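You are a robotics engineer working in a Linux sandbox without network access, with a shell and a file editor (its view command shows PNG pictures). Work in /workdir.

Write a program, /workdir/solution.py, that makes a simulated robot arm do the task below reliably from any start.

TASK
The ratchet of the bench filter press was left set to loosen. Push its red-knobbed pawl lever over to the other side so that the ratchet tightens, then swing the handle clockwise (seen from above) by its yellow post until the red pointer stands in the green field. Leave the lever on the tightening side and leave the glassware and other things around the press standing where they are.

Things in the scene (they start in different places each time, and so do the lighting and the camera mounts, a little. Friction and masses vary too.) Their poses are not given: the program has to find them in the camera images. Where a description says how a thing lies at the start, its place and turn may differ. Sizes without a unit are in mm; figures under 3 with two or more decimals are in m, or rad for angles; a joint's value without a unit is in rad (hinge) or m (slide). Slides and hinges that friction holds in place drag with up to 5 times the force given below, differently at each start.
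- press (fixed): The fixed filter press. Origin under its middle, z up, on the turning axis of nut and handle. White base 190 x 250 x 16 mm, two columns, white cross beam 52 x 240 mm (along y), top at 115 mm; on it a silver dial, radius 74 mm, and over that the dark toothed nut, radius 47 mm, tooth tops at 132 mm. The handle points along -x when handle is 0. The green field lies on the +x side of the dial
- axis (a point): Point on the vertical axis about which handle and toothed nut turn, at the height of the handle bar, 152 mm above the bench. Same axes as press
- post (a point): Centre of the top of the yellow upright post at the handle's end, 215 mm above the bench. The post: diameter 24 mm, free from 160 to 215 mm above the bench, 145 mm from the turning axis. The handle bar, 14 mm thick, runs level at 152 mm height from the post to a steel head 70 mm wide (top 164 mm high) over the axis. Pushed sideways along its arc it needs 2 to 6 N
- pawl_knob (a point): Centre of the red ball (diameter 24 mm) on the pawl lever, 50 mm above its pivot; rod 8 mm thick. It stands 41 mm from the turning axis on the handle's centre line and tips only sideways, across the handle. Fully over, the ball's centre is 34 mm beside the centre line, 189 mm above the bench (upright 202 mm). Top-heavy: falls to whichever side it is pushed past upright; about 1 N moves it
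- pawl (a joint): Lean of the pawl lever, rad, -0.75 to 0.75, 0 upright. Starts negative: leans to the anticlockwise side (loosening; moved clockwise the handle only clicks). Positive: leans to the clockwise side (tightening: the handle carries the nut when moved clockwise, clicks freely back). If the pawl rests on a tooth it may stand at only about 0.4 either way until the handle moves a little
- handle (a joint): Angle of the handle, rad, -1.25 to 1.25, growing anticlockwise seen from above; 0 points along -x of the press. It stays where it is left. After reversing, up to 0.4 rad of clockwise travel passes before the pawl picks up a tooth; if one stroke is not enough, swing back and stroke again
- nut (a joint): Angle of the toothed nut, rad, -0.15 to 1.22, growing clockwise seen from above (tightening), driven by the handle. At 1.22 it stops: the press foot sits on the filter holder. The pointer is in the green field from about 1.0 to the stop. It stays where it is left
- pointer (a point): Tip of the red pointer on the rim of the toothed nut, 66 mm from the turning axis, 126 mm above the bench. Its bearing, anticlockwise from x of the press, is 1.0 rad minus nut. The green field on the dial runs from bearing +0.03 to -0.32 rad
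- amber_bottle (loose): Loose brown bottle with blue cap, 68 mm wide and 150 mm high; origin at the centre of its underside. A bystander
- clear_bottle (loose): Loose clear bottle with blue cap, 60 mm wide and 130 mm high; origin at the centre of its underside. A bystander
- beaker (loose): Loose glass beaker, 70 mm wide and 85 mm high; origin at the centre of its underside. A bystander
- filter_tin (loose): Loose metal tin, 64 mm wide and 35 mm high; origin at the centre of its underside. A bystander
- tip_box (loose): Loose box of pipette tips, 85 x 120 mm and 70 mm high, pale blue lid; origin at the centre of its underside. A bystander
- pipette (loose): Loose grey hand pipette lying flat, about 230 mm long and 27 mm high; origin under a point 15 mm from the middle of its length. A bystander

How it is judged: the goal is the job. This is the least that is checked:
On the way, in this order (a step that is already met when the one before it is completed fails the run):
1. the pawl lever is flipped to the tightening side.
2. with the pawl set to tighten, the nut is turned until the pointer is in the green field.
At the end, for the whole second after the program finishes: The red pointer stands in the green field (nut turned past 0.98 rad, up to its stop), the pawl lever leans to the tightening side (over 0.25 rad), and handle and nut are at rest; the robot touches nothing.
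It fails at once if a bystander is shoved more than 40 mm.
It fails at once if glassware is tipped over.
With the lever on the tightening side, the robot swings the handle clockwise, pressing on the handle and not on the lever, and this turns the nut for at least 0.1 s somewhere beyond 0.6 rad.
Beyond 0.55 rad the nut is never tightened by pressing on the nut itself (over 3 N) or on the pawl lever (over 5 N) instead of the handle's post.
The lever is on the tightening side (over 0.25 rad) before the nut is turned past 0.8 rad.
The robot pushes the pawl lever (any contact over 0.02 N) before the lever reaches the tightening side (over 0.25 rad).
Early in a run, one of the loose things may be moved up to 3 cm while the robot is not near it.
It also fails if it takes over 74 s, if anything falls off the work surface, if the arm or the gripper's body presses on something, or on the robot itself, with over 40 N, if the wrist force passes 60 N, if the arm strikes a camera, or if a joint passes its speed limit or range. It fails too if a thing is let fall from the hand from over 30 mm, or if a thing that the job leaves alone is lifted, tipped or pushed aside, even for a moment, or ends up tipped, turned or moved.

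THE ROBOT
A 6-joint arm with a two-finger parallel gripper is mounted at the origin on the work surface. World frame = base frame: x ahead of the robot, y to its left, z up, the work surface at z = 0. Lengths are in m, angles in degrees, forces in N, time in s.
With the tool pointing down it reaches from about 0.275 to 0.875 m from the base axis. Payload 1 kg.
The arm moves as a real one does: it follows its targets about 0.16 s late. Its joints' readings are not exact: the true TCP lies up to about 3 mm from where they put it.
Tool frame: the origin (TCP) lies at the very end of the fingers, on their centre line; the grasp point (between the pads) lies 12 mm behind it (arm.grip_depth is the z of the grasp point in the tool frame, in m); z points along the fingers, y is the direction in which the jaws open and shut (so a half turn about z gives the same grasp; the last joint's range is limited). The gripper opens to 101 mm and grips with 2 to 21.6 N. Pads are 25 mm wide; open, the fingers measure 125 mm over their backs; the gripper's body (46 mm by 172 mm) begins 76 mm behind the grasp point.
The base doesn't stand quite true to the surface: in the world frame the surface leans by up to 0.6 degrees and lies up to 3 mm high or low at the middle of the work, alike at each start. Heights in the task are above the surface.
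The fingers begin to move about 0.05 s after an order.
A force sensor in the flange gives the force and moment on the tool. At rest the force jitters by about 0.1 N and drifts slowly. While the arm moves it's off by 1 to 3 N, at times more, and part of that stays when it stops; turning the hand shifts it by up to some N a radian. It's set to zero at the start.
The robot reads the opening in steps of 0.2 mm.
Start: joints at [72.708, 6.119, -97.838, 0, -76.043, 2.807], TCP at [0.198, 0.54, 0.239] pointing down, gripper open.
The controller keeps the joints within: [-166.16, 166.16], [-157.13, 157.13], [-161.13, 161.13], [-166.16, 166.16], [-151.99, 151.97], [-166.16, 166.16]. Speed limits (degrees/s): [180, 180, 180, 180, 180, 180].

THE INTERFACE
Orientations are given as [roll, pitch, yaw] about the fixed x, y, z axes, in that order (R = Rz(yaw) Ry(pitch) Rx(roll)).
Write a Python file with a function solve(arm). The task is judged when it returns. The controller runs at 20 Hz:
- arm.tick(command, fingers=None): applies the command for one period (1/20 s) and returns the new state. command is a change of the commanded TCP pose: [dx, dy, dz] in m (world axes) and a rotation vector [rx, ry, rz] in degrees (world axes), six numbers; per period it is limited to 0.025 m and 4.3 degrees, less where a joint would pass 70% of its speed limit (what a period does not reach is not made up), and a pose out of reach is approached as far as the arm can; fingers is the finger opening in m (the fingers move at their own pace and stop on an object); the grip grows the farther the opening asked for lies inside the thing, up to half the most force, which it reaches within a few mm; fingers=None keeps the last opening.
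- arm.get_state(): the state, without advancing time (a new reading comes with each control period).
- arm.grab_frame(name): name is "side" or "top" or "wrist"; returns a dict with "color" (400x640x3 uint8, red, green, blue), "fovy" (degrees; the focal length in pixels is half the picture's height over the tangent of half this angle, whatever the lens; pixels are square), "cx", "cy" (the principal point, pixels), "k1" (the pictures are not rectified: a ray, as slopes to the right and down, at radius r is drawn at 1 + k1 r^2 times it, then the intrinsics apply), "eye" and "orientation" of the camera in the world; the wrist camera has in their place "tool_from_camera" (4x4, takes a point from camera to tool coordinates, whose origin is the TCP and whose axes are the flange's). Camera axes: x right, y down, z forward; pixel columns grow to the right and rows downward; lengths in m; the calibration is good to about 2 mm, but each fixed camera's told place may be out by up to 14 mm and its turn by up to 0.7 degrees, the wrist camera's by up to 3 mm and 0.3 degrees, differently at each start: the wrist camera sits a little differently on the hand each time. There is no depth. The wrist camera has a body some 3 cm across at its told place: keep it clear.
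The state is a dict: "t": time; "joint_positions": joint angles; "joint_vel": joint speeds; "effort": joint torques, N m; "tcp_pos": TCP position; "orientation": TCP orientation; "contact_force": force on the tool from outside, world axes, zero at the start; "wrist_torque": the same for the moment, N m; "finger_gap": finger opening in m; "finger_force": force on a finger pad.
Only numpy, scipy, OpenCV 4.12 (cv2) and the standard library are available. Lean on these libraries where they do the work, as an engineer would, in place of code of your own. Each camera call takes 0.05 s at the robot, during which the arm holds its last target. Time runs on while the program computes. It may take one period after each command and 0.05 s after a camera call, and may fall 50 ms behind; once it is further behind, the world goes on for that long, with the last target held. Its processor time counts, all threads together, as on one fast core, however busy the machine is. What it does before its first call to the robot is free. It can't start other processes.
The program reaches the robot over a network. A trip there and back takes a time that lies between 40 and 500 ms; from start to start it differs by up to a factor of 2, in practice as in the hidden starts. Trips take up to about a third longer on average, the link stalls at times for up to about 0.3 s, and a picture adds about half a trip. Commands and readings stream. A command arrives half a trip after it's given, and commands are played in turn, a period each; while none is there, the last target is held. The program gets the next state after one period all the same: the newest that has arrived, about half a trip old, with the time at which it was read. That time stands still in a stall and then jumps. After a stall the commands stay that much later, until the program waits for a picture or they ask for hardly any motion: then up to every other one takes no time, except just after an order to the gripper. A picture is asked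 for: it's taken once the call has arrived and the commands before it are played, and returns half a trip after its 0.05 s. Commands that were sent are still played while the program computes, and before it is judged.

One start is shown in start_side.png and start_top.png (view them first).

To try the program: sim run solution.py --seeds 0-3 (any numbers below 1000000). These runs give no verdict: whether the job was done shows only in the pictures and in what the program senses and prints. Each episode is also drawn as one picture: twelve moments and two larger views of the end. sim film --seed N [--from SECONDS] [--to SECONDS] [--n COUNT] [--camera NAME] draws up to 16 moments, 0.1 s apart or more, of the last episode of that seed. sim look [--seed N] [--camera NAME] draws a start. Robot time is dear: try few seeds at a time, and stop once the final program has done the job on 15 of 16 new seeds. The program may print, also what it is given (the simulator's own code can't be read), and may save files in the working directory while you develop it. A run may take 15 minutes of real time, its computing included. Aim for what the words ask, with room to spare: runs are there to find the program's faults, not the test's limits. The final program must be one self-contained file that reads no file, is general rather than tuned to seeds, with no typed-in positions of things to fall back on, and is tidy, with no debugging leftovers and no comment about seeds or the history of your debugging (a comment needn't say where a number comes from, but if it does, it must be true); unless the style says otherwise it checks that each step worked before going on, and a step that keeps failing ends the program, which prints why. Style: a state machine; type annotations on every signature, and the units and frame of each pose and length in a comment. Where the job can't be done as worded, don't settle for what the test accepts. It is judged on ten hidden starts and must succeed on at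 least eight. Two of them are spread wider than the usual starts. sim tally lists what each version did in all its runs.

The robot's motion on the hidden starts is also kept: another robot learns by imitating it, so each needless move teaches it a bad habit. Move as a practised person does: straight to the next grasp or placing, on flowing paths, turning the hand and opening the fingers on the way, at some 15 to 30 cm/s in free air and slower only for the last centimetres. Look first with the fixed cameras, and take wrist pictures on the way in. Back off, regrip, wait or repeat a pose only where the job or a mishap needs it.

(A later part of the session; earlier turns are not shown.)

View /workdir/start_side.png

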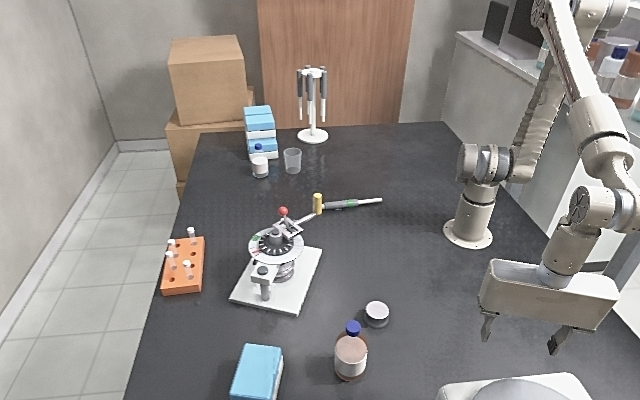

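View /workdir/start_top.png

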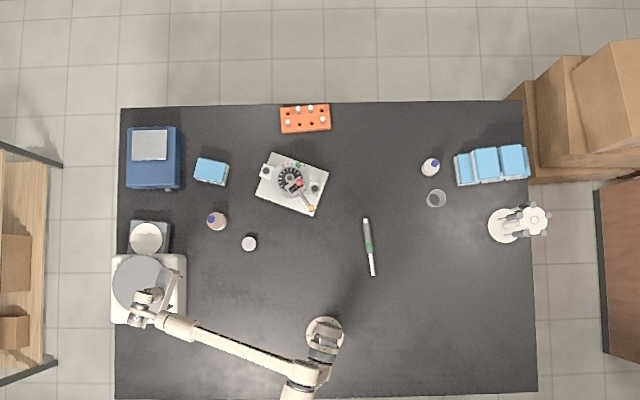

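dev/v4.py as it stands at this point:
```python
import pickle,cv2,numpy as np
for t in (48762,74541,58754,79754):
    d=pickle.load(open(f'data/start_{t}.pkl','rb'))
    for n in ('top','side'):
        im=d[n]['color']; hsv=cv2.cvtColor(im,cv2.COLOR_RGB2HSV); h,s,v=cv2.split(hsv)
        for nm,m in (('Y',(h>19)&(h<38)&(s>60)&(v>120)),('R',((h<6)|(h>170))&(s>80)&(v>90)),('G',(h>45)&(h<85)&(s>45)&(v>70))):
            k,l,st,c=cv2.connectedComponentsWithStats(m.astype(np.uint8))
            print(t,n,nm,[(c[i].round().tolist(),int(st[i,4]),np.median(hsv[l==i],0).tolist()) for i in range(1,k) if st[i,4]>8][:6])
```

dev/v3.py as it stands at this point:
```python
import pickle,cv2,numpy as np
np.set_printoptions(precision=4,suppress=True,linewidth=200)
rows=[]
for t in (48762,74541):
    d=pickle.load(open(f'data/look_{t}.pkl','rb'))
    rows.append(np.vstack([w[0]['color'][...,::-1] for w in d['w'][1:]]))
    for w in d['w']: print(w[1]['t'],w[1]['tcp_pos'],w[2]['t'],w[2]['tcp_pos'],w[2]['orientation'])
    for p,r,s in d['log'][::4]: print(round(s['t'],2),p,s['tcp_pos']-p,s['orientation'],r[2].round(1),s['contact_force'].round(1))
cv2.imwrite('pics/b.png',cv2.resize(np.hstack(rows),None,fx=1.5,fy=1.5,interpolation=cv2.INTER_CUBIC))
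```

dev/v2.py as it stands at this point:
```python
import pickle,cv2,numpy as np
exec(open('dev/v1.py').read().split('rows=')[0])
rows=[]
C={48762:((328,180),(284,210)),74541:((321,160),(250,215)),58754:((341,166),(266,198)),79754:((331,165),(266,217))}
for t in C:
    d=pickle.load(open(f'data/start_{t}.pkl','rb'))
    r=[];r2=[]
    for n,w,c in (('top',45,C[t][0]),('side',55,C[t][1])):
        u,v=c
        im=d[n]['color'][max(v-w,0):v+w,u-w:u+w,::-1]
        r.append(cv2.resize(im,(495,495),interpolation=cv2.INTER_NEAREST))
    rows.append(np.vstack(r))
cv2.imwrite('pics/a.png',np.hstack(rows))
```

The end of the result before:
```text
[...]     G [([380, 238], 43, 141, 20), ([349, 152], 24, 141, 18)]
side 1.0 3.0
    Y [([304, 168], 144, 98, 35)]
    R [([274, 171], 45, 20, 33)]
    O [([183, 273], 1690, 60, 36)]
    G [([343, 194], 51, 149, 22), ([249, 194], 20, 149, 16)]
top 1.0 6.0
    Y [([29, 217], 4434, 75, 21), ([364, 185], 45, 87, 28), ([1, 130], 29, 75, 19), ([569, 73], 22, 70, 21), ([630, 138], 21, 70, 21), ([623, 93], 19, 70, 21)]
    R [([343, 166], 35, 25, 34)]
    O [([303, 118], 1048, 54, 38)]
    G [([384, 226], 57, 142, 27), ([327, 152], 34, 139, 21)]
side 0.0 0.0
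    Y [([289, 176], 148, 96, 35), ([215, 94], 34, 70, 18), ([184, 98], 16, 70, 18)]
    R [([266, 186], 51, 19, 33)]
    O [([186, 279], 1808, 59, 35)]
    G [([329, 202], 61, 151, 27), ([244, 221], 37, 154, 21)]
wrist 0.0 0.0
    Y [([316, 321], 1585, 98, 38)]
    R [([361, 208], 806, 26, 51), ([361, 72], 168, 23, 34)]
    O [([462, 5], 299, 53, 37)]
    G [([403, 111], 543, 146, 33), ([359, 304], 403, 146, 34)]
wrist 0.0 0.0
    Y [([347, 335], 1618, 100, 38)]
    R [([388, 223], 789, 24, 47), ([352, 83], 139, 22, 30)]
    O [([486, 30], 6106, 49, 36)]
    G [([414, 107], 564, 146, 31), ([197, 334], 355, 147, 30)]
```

```bash
cd /workdir; cat > dev/part_vision.py <<'E'
"""Flip the filter press's pawl lever, then ratchet its pointer into the green field.

The job runs as a state machine (see Job). The hand points straight down throughout, with its
x axis along the handle towards the turning axis, so that the jaws open across the handle.

Units: m, rad, s and N unless a comment says otherwise; pixels are (column, row).
Frames:
  world   the robot's base frame.
  handle  cylinder-like frame that turns with the handle: `out` from the turning axis towards the
          post, `side` across the handle towards its clockwise side, `up` above the bench.
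A hand pose is the array [x, y, z, yaw] of the TCP: m and rad, world frame.
"""
from __future__ import annotations

from dataclasses import dataclass, replace
from enum import Enum, auto
from typing import Any, Callable

import cv2
import numpy as np
from scipy.interpolate import BSpline
from scipy.ndimage import map_coordinates
from scipy.optimize import least_squares
from scipy.spatial.transform import Rotation

Array = np.ndarray

# The press: radii from the turning axis and heights above the bench, m.
POST_OUT, POST_WIDTH = 0.145, 0.024
POST_UP = 0.188                        # middle of the yellow part
KNOB_OUT, KNOB_RADIUS = 0.041, 0.012
PIVOT_UP, LEVER_LENGTH = 0.152, 0.050
GREEN_OUT, GREEN_UP = 0.060, 0.119     # middle of the green field
POINTER_OUT, POINTER_UP = 0.057, 0.126  # middle of the red pointer
RIM_OUT, RIM_UP = 0.047, 0.124         # edge of the nut between its teeth
# Its angles, rad.
GREEN_BEARING = -0.145                 # middle of the green field, from x of the press
POINTER_ZERO = 1.0                     # bearing of the pointer when the nut is at 0
FULL_LEAN = 0.75
TOOTH_PITCH = 2 * np.pi / 16

# Paints: range of CIELAB hue in degrees, and least chroma.
YELLOW, RED, GREEN = (76, 122, 17), (-10, 39, 15), (124, 185, 10)


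class StepFailed(Exception):
    """A step did not work; `retry` is the state that mends it (None: nothing does)."""

    def __init__(self, why: str, retry: State | None) -> None:
        super().__init__(why)
        self.retry = retry


def wrap(angle: float | Array) -> float | Array:
    """The same angle in -pi..pi, rad."""
    return (angle + np.pi) % (2 * np.pi) - np.pi


# ---------------------------------------------------------------- model of the press

@dataclass(frozen=True)
class Press:
    """Place of the press and angles of its joints, signed as in the task."""
    x: float       # origin, m, world
    y: float
    z: float
    yaw: float     # rad, world
    handle: float  # rad
    nut: float     # rad
    pawl: float    # rad

    def on_dial(self, bearing: float | Array, radius: float | Array, up: float) -> Array:
        """World points (m) at a bearing (rad, from x of the press), radius and height (m)."""
        angle = self.yaw + bearing
        x, y = self.x + radius * np.cos(angle), self.y + radius * np.sin(angle)
        return np.stack([x, y, np.full_like(x, self.z + up)], axis=-1)

    def on_handle(self, out: float, side: float, up: float) -> Array:
        """World point (m) of a point of the handle frame (m)."""
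        return self.on_dial(self.handle + np.pi - np.arctan2(side, out), np.hypot(out, side), up)

    def hand_pose(self, out: float, side: float, up: float) -> Array:
        """Hand pose (world), lined up with the handle, at a point of the handle frame (m)."""
        return np.append(self.on_handle(out, side, up), self.yaw + self.handle)

    def post(self) -> Array:
        """Middle of the yellow post, m, world."""
        return self.on_handle(POST_OUT, 0.0, POST_UP)

    def knob(self) -> Array:
        """Centre of the red ball, m, world."""
        return self.on_handle(KNOB_OUT, LEVER_LENGTH * np.sin(self.pawl),
                              PIVOT_UP + LEVER_LENGTH * np.cos(self.pawl))

    def green(self) -> Array:
        """Middle of the green field, m, world."""
        return self.on_dial(GREEN_BEARING, GREEN_OUT, GREEN_UP)

    def pointer(self) -> Array:
        """Middle of the red pointer, m, world."""
        return self.on_dial(POINTER_ZERO - self.nut, POINTER_OUT, POINTER_UP)


# ---------------------------------------------------------------- pictures

class View:
    """One picture, in CIELAB, with its camera's model."""

    def __init__(self, frame: dict[str, Any], state: dict[str, Any]) -> None:
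        if "tool_from_camera" in frame:
            tool = Rotation.from_euler("xyz", state["orientation"], degrees=True).as_matrix()
            mount = np.asarray(frame["tool_from_camera"])
            self.axes = tool @ mount[:3, :3]                     # world from camera
            self.eye = state["tcp_pos"] + tool @ mount[:3, 3]    # m, world
        else:
            self.axes = Rotation.from_euler("xyz", frame["orientation"], degrees=True).as_matrix()
            self.eye = np.asarray(frame["eye"])
        self.focal = frame["color"].shape[0] / 2 / np.tan(np.radians(frame["fovy"]) / 2)  # pixels
        self.centre = np.array([frame["cx"], frame["cy"]])       # pixels
        self.k1 = frame["k1"]
        self.light, a, b = cv2.split(cv2.cvtColor(frame["color"], cv2.COLOR_RGB2LAB))
        self.redness = a.astype(np.float32) - 128
        self.chroma, self.hue = cv2.cartToPolar(self.redness, b.astype(np.float32) - 128,
                                                angleInDegrees=True)

    def project(self, points: Array) -> Array:
        """Pixels of world points (m)."""
        local = (points - self.eye) @ self.axes
        slope = local[..., :2] / local[..., 2:]
        return self.centre + self.focal * slope * (1 + self.k1 * (slope ** 2).sum(-1, keepdims=True))

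    def locate(self, pixels: Array, z: float) -> Array:
        """World points (m) at world height z (m) that are drawn at these pixels."""
        slope = drawn = (pixels - self.centre) / self.focal
        for _ in range(4):
            slope = drawn / (1 + self.k1 * (slope ** 2).sum(-1, keepdims=True))
        ray = np.concatenate([slope, np.ones_like(slope[..., :1])], axis=-1) @ self.axes.T
        return self.eye + ray * (z - self.eye[2]) / ray[..., 2:]

    def sample(self, channel: Array, points: Array) -> Array:
        """Values of one of the picture's channels at world points (m)."""
        pixels = self.project(points)
        return map_coordinates(channel, [pixels[..., 1], pixels[..., 0]], output=float,
                               order=1, mode="nearest")

    def patches(self, paint: tuple[int, int, int], z: float, least: float, most: float) -> Array:
        """Centres (pixels) of the patches of a paint that, if they lie at world height z (m),
        show an area between `least` and `most` (m^2)."""
        low, high, chroma = paint
        mask = (((self.hue >= low) & (self.hue <= high)) | (self.hue >= low + 360)) & (self.chroma > chroma)
        count, labels, stats, _ = cv2.connectedComponentsWithStats(mask.astype(np.uint8))
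        found = []
        for label in np.flatnonzero(stats[1:count, cv2.CC_STAT_AREA] >= 6) + 1:
            left, top, width, height, _ = stats[label]
            box = np.s_[top:top + height, left:left + width]
            inside = labels[box] == label
            rows, columns = np.nonzero(
                inside & (self.chroma[box] > 0.5 * np.percentile(self.chroma[box][inside], 80)))
            centre = np.array([left + columns.mean(), top + rows.mean()])
            depth = (self.locate(centre, z) - self.eye) @ self.axes[:, 2]
            if depth > 0 and least < rows.size * (depth / self.focal) ** 2 < most:
                found.append(centre)
        return np.array(found).reshape(-1, 2)

    def posts(self) -> Array:
        """Pixels of the patches that may be the post."""
        return self.patches(YELLOW, POST_UP, 200e-6, 2800e-6)

    def knobs(self) -> Array:
        """Pixels of the patches that may be the lever's ball."""
        return self.patches(RED, PIVOT_UP + LEVER_LENGTH * np.cos(FULL_LEAN), 190e-6, 1100e-6)

    def greens(self) -> Array:
        """Pixels of the patches that may be the green field."""
        return self.patches(GREEN, GREEN_UP, 60e-6, 1200e-6)

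    def nearest(self, pixels: Array, point: Array, within: float) -> Array | None:
        """The one of `pixels` nearest to a world point (m), if it is `within` (m) of it."""
        if not len(pixels):
            return None
        misses = np.linalg.norm(self.locate(pixels, point[2]) - point, axis=1)
        return pixels[misses.argmin()] if misses.min() < within else None


def spot_press(view: View, pawl: float) -> tuple[float, Press] | None:
    """Rough place of the press from the post, ball and green field that fit together best,
    for a lever at about `pawl` (rad). Returns the misfit (m) and the press; its nut is unknown."""
    side = LEVER_LENGTH * np.sin(pawl)
    best = None
    knobs = view.locate(view.knobs(), PIVOT_UP + LEVER_LENGTH * np.cos(pawl))[:, :2]
    greens = view.locate(view.greens(), GREEN_UP)[:, :2]
    for post in view.locate(view.posts(), POST_UP)[:, :2]:
        for knob in knobs:
            inward = knob - post
            misfit = abs(np.linalg.norm(inward) - np.hypot(POST_OUT - KNOB_OUT, side))
            if misfit > 0.025 or np.linalg.norm(post) > 1.0:
                continue
            heading = np.arctan2(inward[1], inward[0]) - np.arctan2(side, POST_OUT - KNOB_OUT)
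            axis = post + POST_OUT * np.array([np.cos(heading), np.sin(heading)])
            yaw, green_misfit = heading, 0.03
            for offset in greens - axis:
                miss = abs(np.linalg.norm(offset) - GREEN_OUT)
                if miss < green_misfit:
                    yaw, green_misfit = np.arctan2(offset[1], offset[0]) - GREEN_BEARING, miss
            if best is None or misfit + green_misfit < best[0]:
                best = misfit + green_misfit, Press(*axis, 0.0, yaw, wrap(heading - yaw), 0.0, pawl)
    return best


def rim_pixels(view: View, press: Press) -> Array:
    """Pixels where the dark nut meets the bright dial, between the teeth and clear of the head."""
    gaps = POINTER_ZERO - press.nut + TOOTH_PITCH * np.arange(1, 16)
    gaps = gaps[np.abs(wrap(gaps - press.handle)) < 1.9]
    bearings = (gaps[:, None] + [-0.04, 0.0, 0.04]).ravel()
    radii = RIM_OUT + np.linspace(-0.010, 0.010, 41)
    points = press.on_dial(bearings[:, None], radii, RIM_UP)
    light = view.sample(view.light, points)
    rise = light[:, 4:] - light[:, :-4]
    edges = points[np.arange(len(bearings)), rise.argmax(axis=1) + 2]
    return view.project(edges[rise.max(axis=1) > 15])


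def measure_press(view: View, pawl: float) -> Press | None:
    """Place and joints of the press from a close picture, for a lever at about `pawl` (rad)."""
    spotted = spot_press(view, pawl)
    if spotted is None:
        return None
    press = spotted[1]
    reds = view.patches(RED, POINTER_UP, 30e-6, 250e-6)
    offsets = view.locate(reds, POINTER_UP)[:, :2] - [press.x, press.y]
    nuts = wrap(POINTER_ZERO + press.yaw - np.arctan2(offsets[:, 1], offsets[:, 0]))
    misses = np.abs(np.linalg.norm(offsets, axis=1) - POINTER_OUT) + (np.abs(nuts - 0.55) > 1.1)
    if not len(reds) or misses.min() > 0.025:
        return None
    press = replace(press, nut=nuts[misses.argmin()])
    marks = [view.nearest(view.posts(), press.post(), 0.03), view.nearest(view.knobs(), press.knob(), 0.03),
             view.nearest(view.greens(), press.green(), 0.03), reds[misses.argmin()]]
    if any(mark is None for mark in marks):
        return None

    def residuals(values: Array, rim: Array) -> Array:
        """Misfits in about mm: the four marks, the bench's height and the nut's rim."""
        model = Press(*values)
        drawn = view.project(np.array([model.post(), model.knob(), model.green(), model.pointer()]))
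        radii = np.linalg.norm(view.locate(rim, model.z + RIM_UP)[:, :2] - values[:2], axis=1)
        return np.concatenate([(drawn - marks).ravel(), [100 * model.z], 500 * (radii - RIM_OUT)])

    values = np.array([press.x, press.y, press.z, press.yaw, press.handle, press.nut, press.pawl])
    rim = np.empty((0, 2))
    for stage in range(3):
        if stage:
            rim = rim_pixels(view, Press(*values))
        fit = least_squares(residuals, values, args=(rim,), loss="soft_l1", max_nfev=12,
                            x_scale=[1, 1, 1, 10, 10, 10, 10], ftol=1e-3)
        values = fit.x
    if len(rim) < 8 or np.abs(fit.fun[:8]).max() > 5 or abs(values[2]) > 0.02:
        return None
    return Press(*values)


def measure_pawl(view: View, press: Press) -> float | None:
    """Lean of the lever (rad) in a close picture, or None if its ball is not seen."""
    knob = view.nearest(view.knobs(), replace(press, pawl=0.0).knob(), 0.055)
    if knob is None:
        return None
    leans = np.linspace(-FULL_LEAN, FULL_LEAN, 31)
    drawn = view.project(np.array([replace(press, pawl=lean).knob() for lean in leans]))
    return float(leans[np.linalg.norm(drawn - knob, axis=1).argmin()])
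E
cat > dev/t1.py <<'E'
import pickle,time,sys
sys.path.insert(0,'dev')
from part_vision import *
import part_vision as pv
np.set_printoptions(precision=4,suppress=True,linewidth=200)
from dataclasses import astuple
for t in (48762,74541,58754,79754):
    d=pickle.load(open(f'data/start_{t}.pkl','rb'))
    for n in ('top','side'):
        t0=time.process_time();r=spot_press(View(d[n],d['s']),-.75);print(t,n,round(r[0],4),np.array(astuple(r[1])),time.process_time()-t0)
ims=[]
for t in (48762,74541):
    d=pickle.load(open(f'data/look_{t}.pkl','rb'))
    for w,s0,s in d['w']:
        t0=time.process_time();v=View(w,s);p=measure_press(v,-.75);print(t,p and np.array(astuple(p)),time.process_time()-t0)
        if p:
            print('   ',[ (v.nearest(c,q,.03)-v.project(q)).round(1) for c,q in ((v.posts(),p.post()),(v.knobs(),p.knob()),(v.greens(),p.green()),(v.patches(RED,.126,30e-6,250e-6),p.pointer()))], np.mean(np.linalg.norm(v.locate(rim_pixels(v,p),p.z+RIM_UP)[:,:2]-[p.x,p.y],axis=1)))
        if p and w is d['w'][1][0]:
            im=cv2.resize(w['color'][...,::-1],None,fx=3,fy=3,interpolation=cv2.INTER_CUBIC)
            for q in list(rim_pixels(v,p))+list(v.project(np.array([p.post(),p.knob(),p.green(),p.pointer(),p.on_handle(0,0,.164),p.on_handle(.145,0,.215),p.on_handle(.145,0,.16)]))): cv2.circle(im,tuple((q*3+1).round().astype(int)),2,(255,0,0),-1)
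            for q in v.project(p.on_dial(np.linspace(0,6.28,80),.074,.118)): cv2.circle(im,tuple((q*3+1).round().astype(int)),1,(0,0,255),-1)
            ims.append(im[:,600:1450])
cv2.imwrite('pics/a.png',np.hstack(ims))
E
python3 dev/t1.py
```

View /workdir/pics/a.png

```text
48762 top 0.0244 [ 0.5838 -0.0073  0.     -0.5268  1.1904  0.     -0.75  ] 0.12840243000000018
48762 side 0.023 [ 0.5969 -0.0137  0.     -0.4755  0.8893  0.     -0.75  ] 0.012837144999999994
74541 top 0.0206 [ 0.6525  0.0351  0.      0.3371  0.9572  0.     -0.75  ] 0.021677211000000085
74541 side 0.0239 [ 0.6836  0.0092  0.      0.3551  0.77    0.     -0.75  ] 0.012504115000000038
58754 top 0.0228 [ 0.653  -0.0621  0.     -0.4149  1.091   0.     -0.75  ] 0.01291143199999989
58754 side 0.0177 [ 0.6721 -0.0626  0.     -0.3741  0.8225  0.     -0.75  ] 0.010410527999999974
79754 top 0.0221 [ 0.6075 -0.0126  0.      0.2276  0.9458  0.     -0.75  ] 0.042422497999999864
79754 side 0.0229 [ 0.6332 -0.0189  0.      0.4381  0.5172  0.     -0.75  ] 0.01938163000000004
48762 [ 0.5844 -0.025   0.005  -0.4174  0.9363  0.2894 -0.4154] 0.074519636
    [array([-0. ,  0.4]), array([0., 0.]), array([ 2.9, -0.3]), array([ 0.3, -0.9])] 0.04633333333333331
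48762 [ 0.5836 -0.0241  0.0051 -0.4174  0.9365  0.2877 -0.4144] 0.03674662100000026
    [array([-0. ,  0.4]), array([0., 0.]), array([ 2.8, -0.3]), array([ 0.2, -0.6])] 0.04637037037037037
48762 None 0.014110544000000225
48762 [ 0.5845 -0.0249  0.0035 -0.4234  0.9399  0.2845 -0.4186] 0.057880431000000065
    [array([ 0.1, -0.4]), array([0. , 1.1]), array([ 3.8, -0.3]), array([ 0.3, -0.9])] 0.046537037037037016
74541 [ 0.6777  0.0047  0.0068  0.4445  0.7101  0.129  -0.4083] 0.05030227900000028
    [array([ 0.1, -0. ]), array([0. , 0.7]), array([ 2. , -0.8]), array([-0. , -0.2])] 0.046444444444444434
74541 [ 0.6766  0.0049  0.0057  0.4526  0.7036  0.1428 -0.4152] 0.046505821000000225
    [array([ 0., -0.]), array([0. , 0.4]), array([ 2.7, -0.8]), array([-0. , -0.1])] 0.046722222222222214
74541 None 0.011499457999999851
74541 None 0.05990410500000021
```

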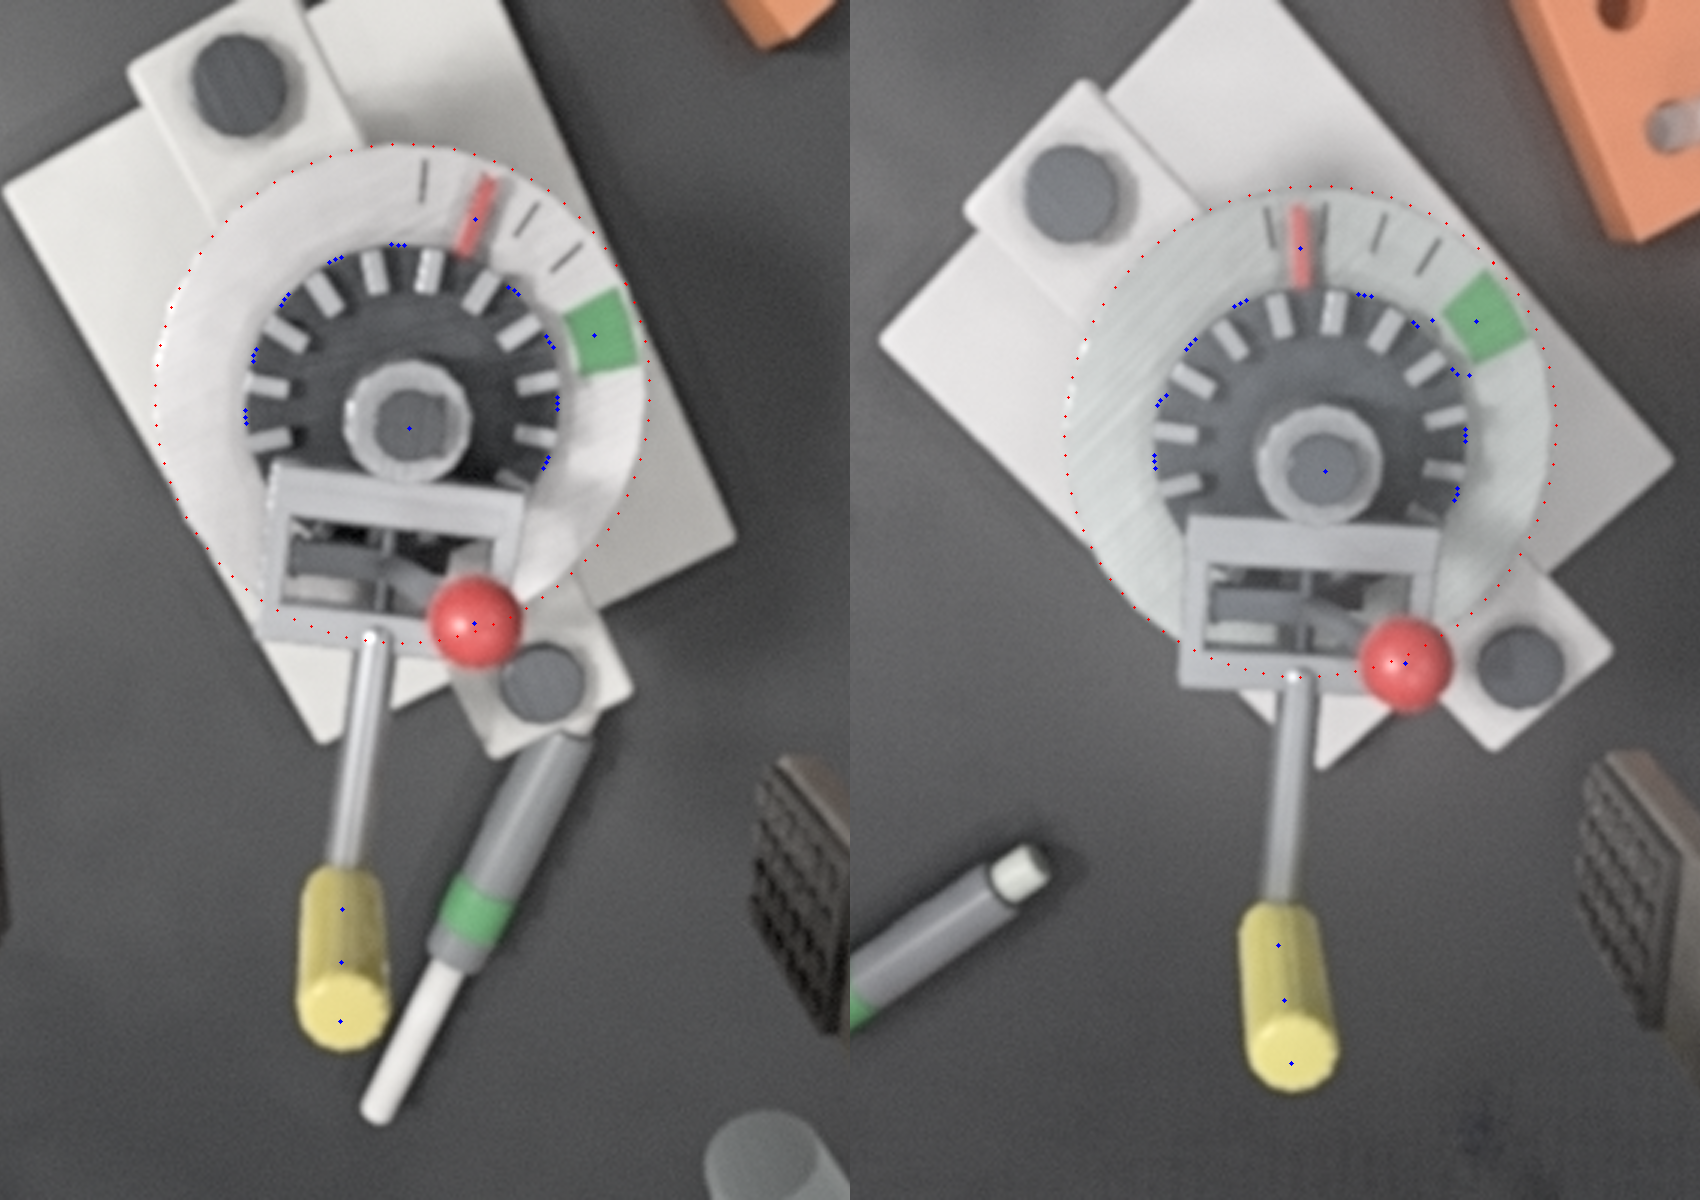

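```bash
cd /workdir; sed -i 's/^GREEN_OUT, GREEN_UP = 0.060, 0.119 /GREEN_OUT, GREEN_UP = 0.062, 0.119 /; s/^RIM_OUT, RIM_UP = 0.047, 0.124 /RIM_OUT, RIM_UP = 0.0465, 0.124/; s/^POST_UP = 0.188/POST_UP = 0.186/' dev/part_vision.py
cat > dev/part_job.py <<'E'


def measure_nut(before: View, now: View, start: Press) -> float | None:
    """Angle of the nut (rad) in a fixed camera's picture, or None if the pointer is not seen.
    `before` is the same camera's picture of the press as it stood at `start`."""
    green = before.nearest(before.greens(), start.green(), 0.06)
    if green is None:
        return None
    # The camera's told pose is rough: shift the model so that its green field is the one seen.
    shift = before.locate(green, start.green()[2]) - start.green()
    nuts = np.arange(-0.4, 1.55, 0.01)
    points = shift + start.on_dial(POINTER_ZERO - nuts[:, None],
                                   POINTER_OUT + np.linspace(-0.004, 0.009, 7), POINTER_UP)
    was, red = (view.sample(view.redness, points).mean(axis=1) for view in (before, now))
    was, red = was - np.median(was), red - np.median(red)
    if red.min() > 0.4 * was.min():
        return None                    # the green field is hidden
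    added = red - np.minimum(was, 0)
    ridge = added[15:-15] - np.maximum(added[:-30], added[30:])
    return float(nuts[15 + ridge.argmax()]) if ridge.max() > 3 else None


# ---------------------------------------------------------------- motion

PERIOD = 0.05                          # s
TURN_LENGTH = 0.22                     # m of travel that a rad of turning counts as


def curve(*poses: Array) -> Array:
    """Dense path of hand poses from the first to the last, rounding those between."""
    degree = min(2, len(poses) - 1)
    knots = np.r_[[0] * degree, np.linspace(0, 1, len(poses) - degree + 1), [1] * degree]
    return BSpline(knots, np.array(poses), degree)(np.linspace(0, 1, 200))


class Hand:
    """The arm, commanded by hand poses (world)."""

    def __init__(self, arm: Any) -> None:
        self.arm = arm
        self.state = arm.get_state()
        self.target = self.pose()      # the commanded hand pose

    def pose(self) -> Array:
        """The hand pose (world) as last read."""
        return np.append(self.state["tcp_pos"], np.radians(self.state["orientation"][2]))

    def force(self) -> Array:
        """Force on the tool, N, world axes."""
        return np.asarray(self.state["contact_force"])

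    def step(self, pose: Array, fingers: float | None = None) -> None:
        """Command a hand pose (world) and a finger opening (m) for one period."""
        change = pose - self.target
        self.state = self.arm.tick([*change[:3], 0.0, 0.0, np.degrees(change[3])], fingers)
        self.target = pose

    def follow(self, path: Array, speed: float, ramps: tuple[float, float],
               fingers: float | None = None, force_limit: float = 20.0) -> bool:
        """Run along a dense path of hand poses (world) at up to `speed` (m/s), with `ramps` (s)
        to speed up and slow down. If the force changes by over `force_limit` (N), takes the
        target back to where the hand is and returns False."""
        steps = np.diff(path, axis=0)
        along = np.r_[0, np.cumsum(np.maximum(np.linalg.norm(steps[:, :3], axis=1),
                                              TURN_LENGTH * np.abs(steps[:, 3])))]
        duration = max(along[-1] / speed + sum(ramps) / 2, 0.7 * sum(ramps))
        times = np.arange(PERIOD / 2, duration, PERIOD)
        rise, fall = np.clip(times / ramps[0], 0, 1), np.clip((duration - times) / ramps[1], 0, 1)
        progress = np.cumsum(np.sin(rise * np.pi / 2) ** 2 * np.sin(fall * np.pi / 2) ** 2)
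        rest_force = self.force()
        for distance in progress / progress[-1] * along[-1]:
            self.step(np.array([np.interp(distance, along, column) for column in path.T]), fingers)
            if np.linalg.norm(self.force() - rest_force) > force_limit:
                self.give_way()
                return False
        return True

    def give_way(self) -> None:
        """Bring the target back to where the hand is, and let the arm come to rest."""
        start, here = self.target, self.pose()
        count = 1 + int(max(np.linalg.norm((here - start)[:3]) / 0.02, abs(here[3] - start[3]) / 0.07))
        for share in np.linspace(0, 1, count + 1)[1:]:
            self.step(start + share * (here - start))
        self.wait_until(self.is_still, 1.0)

    def is_still(self) -> bool:
        """Whether the arm is all but at rest."""
        return bool(np.abs(self.state["joint_vel"]).max() < 2.5)    # degrees/s

    def wait_until(self, done: Callable[[], bool], timeout: float, fingers: float | None = None) -> bool:
        """Hold the pose, with a finger opening (m), until `done` or for `timeout` (s)."""
        for _ in range(round(timeout / PERIOD)):
            self.step(self.target, fingers)
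            if done():
                return True
        return False

    def picture(self, camera: str) -> View:
        """A picture from one of the cameras."""
        frame = self.arm.grab_frame(camera)
        self.state = self.arm.get_state()
        return View(frame, self.state)


# ---------------------------------------------------------------- the job

# TCP places in the handle frame, m.
LOOK_OUT, LOOK_UP = 0.045, 0.320       # from here the wrist camera sees both dial and post
WORK_UP = 0.182                        # pads level with ball and post, clear above the head
CLEAR_UP = 0.255                       # fingertips clear above ball and post
# Finger openings, m.
OPEN, GRIP = 0.070, 0.016
# Speeds, m/s.
TRAVEL_SPEED, NEAR_SPEED, SWING_SPEED = 0.28, 0.17, 0.15
# Angles, rad.
START_LEAN = -0.55                     # between resting on a tooth and fully over
PUSH_LEAN = 0.32                       # the lever falls the rest of the way by itself
TIGHT_LEAN = 0.25
NUT_GOAL, NUT_ENOUGH = 1.13, 1.05      # the green field is from 1.0 to the stop at 1.22
HANDLE_LIMIT = 1.15
CATCH_PHASE = 0.0                      # handle + nut, modulo the pitch, when the pawl drives a tooth
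CATCH_DOUBT = 0.06

MOST_FAILURES = 3                      # of any one step
MOST_STROKES = 6
TIME_LIMIT = 64.0                      # s; no step starts later


class State(Enum):
    SURVEY = auto()    # find the press with the fixed cameras
    LOOK = auto()      # go above it and measure it with the wrist camera
    FLIP = auto()      # push the lever over
    GRASP = auto()     # take the post
    STROKE = auto()    # swing clockwise and read the pointer
    REWIND = auto()    # swing back for another stroke
    RELEASE = auto()   # let go, rise and check the lever
    DONE = auto()


class Job:
    """The state machine. Each state's method checks its own result and returns the next state."""

    def __init__(self, arm: Any) -> None:
        self.hand = Hand(arm)
        self.press: Press                          # the present estimate
        self.start: Press | None = None            # as first measured from close by
        self.first_views: dict[str, View] = {}     # the fixed cameras' pictures of the start
        self.look_up = LOOK_UP                     # m above the bench
        self.strokes = 0

    def run(self) -> None:
        """Run the states until the job is done or a step keeps failing."""
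        steps = {State.SURVEY: self.survey, State.LOOK: self.look, State.FLIP: self.flip,
                 State.GRASP: self.grasp, State.STROKE: self.stroke, State.REWIND: self.rewind,
                 State.RELEASE: self.release}
        failures = dict.fromkeys(State, 0)
        state = State.SURVEY
        while state is not State.DONE:
            try:
                if self.hand.state["t"] > TIME_LIMIT:
                    raise StepFailed("out of time", None)
                state = steps[state]()
            except StepFailed as failure:
                failures[state] += 1
                print(f"{state.name} failed: {failure}")
                self.withdraw()
                if failure.retry is None or failures[state] >= MOST_FAILURES:
                    print("Giving up.")
                    return
                state = failure.retry
        print(f"Done: nut at {self.press.nut:.2f} rad, lever at {self.press.pawl:+.2f} rad.")

    def survey(self) -> State:
        self.first_views = {name: self.hand.picture(name) for name in ("side", "top")}
        spotted = [spot_press(view, START_LEAN) for view in self.first_views.values()]
        found = [press for _, press in sorted(filter(None, spotted), key=lambda pair: pair[0])]
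        if not found:
            raise StepFailed("neither fixed camera shows the post and the lever", State.SURVEY)
        best, other = found[0], found[-1]
        if np.hypot(best.x - other.x, best.y - other.y) > 0.09:
            other = best
        turn = wrap(other.yaw + other.handle - best.yaw - best.handle)
        self.press = replace(best, x=(best.x + other.x) / 2, y=(best.y + other.y) / 2,
                             handle=best.handle + turn / 2)
        return State.LOOK

    def look(self) -> State:
        hand = self.hand
        goal = self.press.hand_pose(LOOK_OUT, -0.01, self.look_up)
        if not hand.follow(curve(hand.target, goal), TRAVEL_SPEED, (0.5, 0.8), OPEN):
            raise StepFailed("bumped into something on the way", None)
        view = hand.picture("wrist")
        if not hand.is_still():
            hand.wait_until(hand.is_still, 1.0)
            view = hand.picture("wrist")
        press = measure_press(view, self.press.pawl) or measure_press(view, -self.press.pawl)
        if self.start is None:
            # The arm's first reading sags below its target; now that it has moved they agree.
            hand.target = hand.pose()
        if press is None:
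            spotted = spot_press(view, self.press.pawl)
            self.press = spotted[1] if spotted else self.press
            self.look_up += 0.04
            raise StepFailed("the wrist camera does not show the whole press", State.LOOK)
        self.press = press
        self.start = self.start or press
        if press.pawl < TIGHT_LEAN:
            return State.FLIP
        return State.GRASP if press.nut < NUT_ENOUGH else State.DONE

    def flip(self) -> State:
        """Come down with the ball between the open jaws and sweep it over with one pad."""
        hand, press = self.hand, self.press
        pad_behind = OPEN / 2 - KNOB_RADIUS        # m from the pushed ball's centre to the TCP
        before = LEVER_LENGTH * np.sin(press.pawl) + pad_behind - 0.016
        after = LEVER_LENGTH * np.sin(PUSH_LEAN) + pad_behind
        path = curve(hand.target, press.hand_pose(KNOB_OUT, before, 0.225),
                     press.hand_pose(KNOB_OUT, before, WORK_UP),
                     press.hand_pose(KNOB_OUT, before + 0.03, WORK_UP),
                     press.hand_pose(KNOB_OUT, after, WORK_UP))
        if not hand.follow(path, NEAR_SPEED, (0.35, 0.7), OPEN, force_limit=14.0):
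            raise StepFailed("the fingers met more than the lever", State.LOOK)
        for _ in range(3):
            pawl = measure_pawl(hand.picture("wrist"), press)
            if pawl is not None and pawl >= TIGHT_LEAN:
                self.press = replace(press, pawl=pawl)
                return State.GRASP
        raise StepFailed("the lever did not go over", State.LOOK)

    def grasp(self) -> State:
        """Bring the post between the jaws, along the bar if the hand is down, and close them."""
        hand, press = self.hand, self.press
        goal = press.hand_pose(POST_OUT, 0.0, WORK_UP)
        if hand.target[2] < press.z + CLEAR_UP - 0.01:
            via = press.hand_pose(0.095, 0.0, WORK_UP)
        else:
            via = press.hand_pose(POST_OUT, 0.0, CLEAR_UP)
        if not hand.follow(curve(hand.target, via, goal), NEAR_SPEED, (0.3, 0.45), OPEN):
            raise StepFailed("bumped on the way to the post", State.LOOK)
        hand.wait_until(lambda: hand.state["finger_gap"] < POST_WIDTH + 0.004
                        and hand.state["finger_force"] > 2, 2.0, GRIP)
        if not self.holds_post():
            raise StepFailed("the jaws did not close on the post", State.LOOK)
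        return State.STROKE

    def stroke(self) -> State:
        """Take up the ratchet's slack and turn the nut to its goal, as far as the handle goes."""
        press = self.press
        self.strokes += 1
        if self.strokes > MOST_STROKES:
            raise StepFailed("the strokes do not bring the pointer into the green field", None)
        # In doubt count on the nearer tooth: that leaves the nut short, not rammed into its stop.
        slack = (press.handle + press.nut - CATCH_PHASE + CATCH_DOUBT) % TOOTH_PITCH - CATCH_DOUBT
        goal = press.handle - slack - (NUT_GOAL - press.nut)
        free = self.swing(max(goal, -HANDLE_LIMIT))
        nut = self.read_pointer()
        if nut is None:
            self.withdraw()
            return State.LOOK
        self.press = replace(self.press, nut=nut)
        if nut >= NUT_ENOUGH:
            return State.RELEASE
        if not free or not self.holds_post() or nut < press.nut - 0.1:
            raise StepFailed("the handle jammed or slipped short of the green field", State.LOOK)
        out_of_travel = self.press.handle - (NUT_ENOUGH + 0.03 - nut) < -HANDLE_LIMIT
        return State.REWIND if out_of_travel else State.STROKE

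    def rewind(self) -> State:
        """Click back over as many teeth as the next stroke needs."""
        press = self.press
        lacking = NUT_GOAL - press.nut - (press.handle + HANDLE_LIMIT)
        teeth = max(1, np.ceil(lacking / TOOTH_PITCH))
        if not self.swing(min(press.handle + (teeth + 0.5) * TOOTH_PITCH, HANDLE_LIMIT)):
            raise StepFailed("the handle does not swing back", State.LOOK)
        return State.STROKE

    def release(self) -> State:
        self.withdraw()
        if self.hand.state["finger_gap"] < POST_WIDTH + 0.02:
            raise StepFailed("the jaws did not open", State.RELEASE)
        pawl = measure_pawl(self.hand.picture("wrist"), self.press)
        if pawl is None or pawl < TIGHT_LEAN:
            raise StepFailed("the lever is not seen on the tightening side", State.LOOK)
        self.press = replace(self.press, pawl=pawl)
        return State.DONE

    def holds_post(self) -> bool:
        """Whether the jaws stand at the post's width."""
        return abs(self.hand.state["finger_gap"] - POST_WIDTH) < 0.008

    def swing(self, handle: float) -> bool:
        """Carry the post along its arc to a handle angle (rad). False if it met a hard stop."""
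        hand, press = self.hand, self.press
        path = np.array([replace(press, handle=angle).hand_pose(POST_OUT, 0.0, WORK_UP)
                         for angle in np.linspace(press.handle, handle, 60)])
        path += np.linspace(1, 0, len(path))[:, None] * (hand.target - path[0])
        free = hand.follow(path, SWING_SPEED * TURN_LENGTH / POST_OUT, (0.35, 0.6), GRIP, force_limit=38.0)
        bearing = np.arctan2(press.y - hand.target[1], press.x - hand.target[0])
        self.press = replace(press, handle=wrap(bearing - press.yaw))
        return free

    def read_pointer(self) -> float | None:
        """Angle of the nut (rad) from the first fixed camera that shows the pointer."""
        for name, before in self.first_views.items():
            nut = measure_nut(before, self.hand.picture(name), self.start)
            if nut is not None:
                return nut
        return None

    def withdraw(self) -> None:
        """If the hand is down at the press, open the jaws and rise clear of it."""
        hand = self.hand
        if self.start is None or hand.target[2] > self.press.z + CLEAR_UP - 0.01:
            return
        hand.wait_until(lambda: hand.state["finger_gap"] > POST_WIDTH + 0.006, 1.0, OPEN)
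        goal = hand.target.copy()
        goal[2] = self.press.z + CLEAR_UP
        hand.follow(curve(hand.target, goal), NEAR_SPEED, (0.3, 0.4), OPEN, force_limit=45.0)


def solve(arm: Any) -> None:
    """Entry point: do the job with this arm."""
    Job(arm).run()
E
cat > dev/part_log.py <<'E'

import pickle
from dataclasses import astuple
np.set_printoptions(precision=3,suppress=True,linewidth=200)
class Spy:
    def __init__(s,arm): s.a=arm; s.log=[]; s.pics=[]; s.tag=''
    def tick(s,c,f=None):
        st=s.a.tick(c,f); s.log.append((s.tag,c,f,st)); return st
    def get_state(s): return s.a.get_state()
    def grab_frame(s,n):
        f=s.a.grab_frame(n); s.pics.append((s.tag,n,f,s.a.get_state())); return f
def solve(arm):
    spy=Spy(arm); job=Job(spy); ev=[]
    for n in 'survey look flip grasp stroke rewind release'.split():
        def mk(n,fn):
            def g():
                spy.tag=n
                try: return fn()
                finally:
                    if hasattr(job,'press'): print(f"{job.hand.state['t']:.2f}",n,np.array(astuple(job.press))); ev.append((n,astuple(job.press)))
            return g
        setattr(job,n,mk(n,getattr(job,n)))
    try:
        job.run()
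        spy.tag='audit'; h=job.hand
        h.follow(curve(h.target,job.press.hand_pose(.045,0,.32)),.28,(.4,.6)); h.wait_until(h.is_still,1)
        p=measure_press(h.picture('wrist'),.6); ev.append(('audit',p and astuple(p)))
        print('AUDIT',p and np.array(astuple(p)),p and (p.handle+p.nut)%TOOTH_PITCH)
    finally:
        tag=int(abs(spy.pics[1][2]['eye'][0])*1e7)%100000; print('tag',tag)
        pickle.dump(dict(log=spy.log,pics=spy.pics,ev=ev),open(f'/workdir/data/run_{tag}.pkl','wb'))
E
cat > dev/build.sh <<'E'
cd /workdir; cat dev/part_vision.py dev/part_job.py > solution.py; cat solution.py dev/part_log.py > dev/run.py
E
sh dev/build.sh; python3 dev/t1.py | cut -c1-170
# first trial: assume no slack, so the stop can't be rammed before the tooth phase is known
sed 's/^        goal = press.handle - slack - /        goal = press.handle - 0 - /' dev/run.py > dev/run0.py; sim run dev/run0.py --seeds 0
```

```text
48762 top 0.0225 [ 0.5839 -0.0072  0.     -0.5279  1.1928  0.     -0.75  ] 0.12405790799999994
48762 side 0.0216 [ 0.5945 -0.0127  0.     -0.4649  0.9112  0.     -0.75  ] 0.01613951799999991
74541 top 0.0188 [ 0.6524  0.0351  0.      0.3365  0.9611  0.     -0.75  ] 0.015609224999999949
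74541 side 0.0198 [ 0.6803  0.0075  0.      0.3726  0.7784  0.     -0.75  ] 0.010597720999999893
58754 top 0.0209 [ 0.653  -0.062   0.     -0.4162  1.0946  0.     -0.75  ] 0.01770284099999997
58754 side 0.0166 [ 0.6699 -0.0616  0.     -0.3687  0.8499  0.     -0.75  ] 0.013153407000000117
79754 top 0.0202 [ 0.6074 -0.0126  0.      0.2274  0.9487  0.     -0.75  ] 0.016084353999999967
79754 side 0.0188 [ 0.6295 -0.0199  0.      0.4373  0.5481  0.     -0.75  ] 0.01011274300000009
48762 [ 0.5844 -0.0246  0.007  -0.4303  0.9519  0.2801 -0.4154] 0.03843025400000011
    [array([-0.1,  0.7]), array([-0. , -0.3]), array([ 0.4, -0.1]), array([ 0.2, -0.5])] 0.04607407407407406
48762 [ 0.5836 -0.0236  0.0071 -0.43    0.9521  0.28   -0.4156] 0.035693844000000086
    [array([-0.1,  0.8]), array([-0. , -0.3]), array([ 0.4, -0.1]), array([ 0.1, -0.3])] 0.046074074074074066
48762 None 0.011885911999999887
48762 [ 0.5844 -0.0246  0.0053 -0.4352  0.9546  0.2759 -0.4182] 0.055803266000000296
    [array([ 0. , -0.1]), array([0. , 0.3]), array([ 0.5, -0.1]), array([ 0.2, -0.5])] 0.04620370370370369
74541 [ 0.6772  0.0049  0.0083  0.4354  0.7238  0.1277 -0.4119] 0.04567431200000005
    [array([-0. ,  0.2]), array([0. , 0.1]), array([ 0., -0.]), array([-0. , -0.2])] 0.04644444444444442
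74541 [ 0.6763  0.0053  0.0076  0.4372  0.7224  0.132  -0.4152] 0.04055588599999993
    [array([-0. ,  0.2]), array([-0., -0.]), array([ 0.2, -0.2]), array([0. , 0.2])] 0.04666666666666666
74541 None 0.011841545000000231
74541 None 0.04732377500000018
seed 0: ran (14.93 s, 0.72 s of it while the program computed)
  peaks (forces smoothed over 0.04 s; joint_speed as a share of its limit): {'wrist_N': 10.59, 'joint_speed': 0.5}
  printed:
    0.70 survey [ 0.591 -0.012  0.    -0.479  1.016  0.    -0.55 ]
    3.99 look [ 0.585 -0.025  0.008 -0.436  0.955  0.275 -0.411]
    5.74 flip [ 0.585 -0.025  0.008 -0.436  0.955  0.275  0.45 ]
    7.30 grasp [ 0.585 -0.025  0.008 -0.436  0.955  0.275  0.45 ]
    8.83 stroke [ 0.585 -0.025  0.008 -0.436  0.1    0.58   0.45 ]
    11.18 stroke [ 0.585 -0.025  0.008 -0.436 -0.45   0.58   0.45 ]
    12.50 look [ 0.586 -0.021  0.008 -0.347 -0.486  1.294  0.739]
    Done: nut at 1.29 rad, lever at +0.74 rad.
    AUDIT [ 0.585 -0.02   0.007 -0.348 -0.483  1.291  0.736] 0.02295749433601002
    tag 48762
seed 0 drawn, picture: /workdir/pics/film_9_0.png
1 run
```

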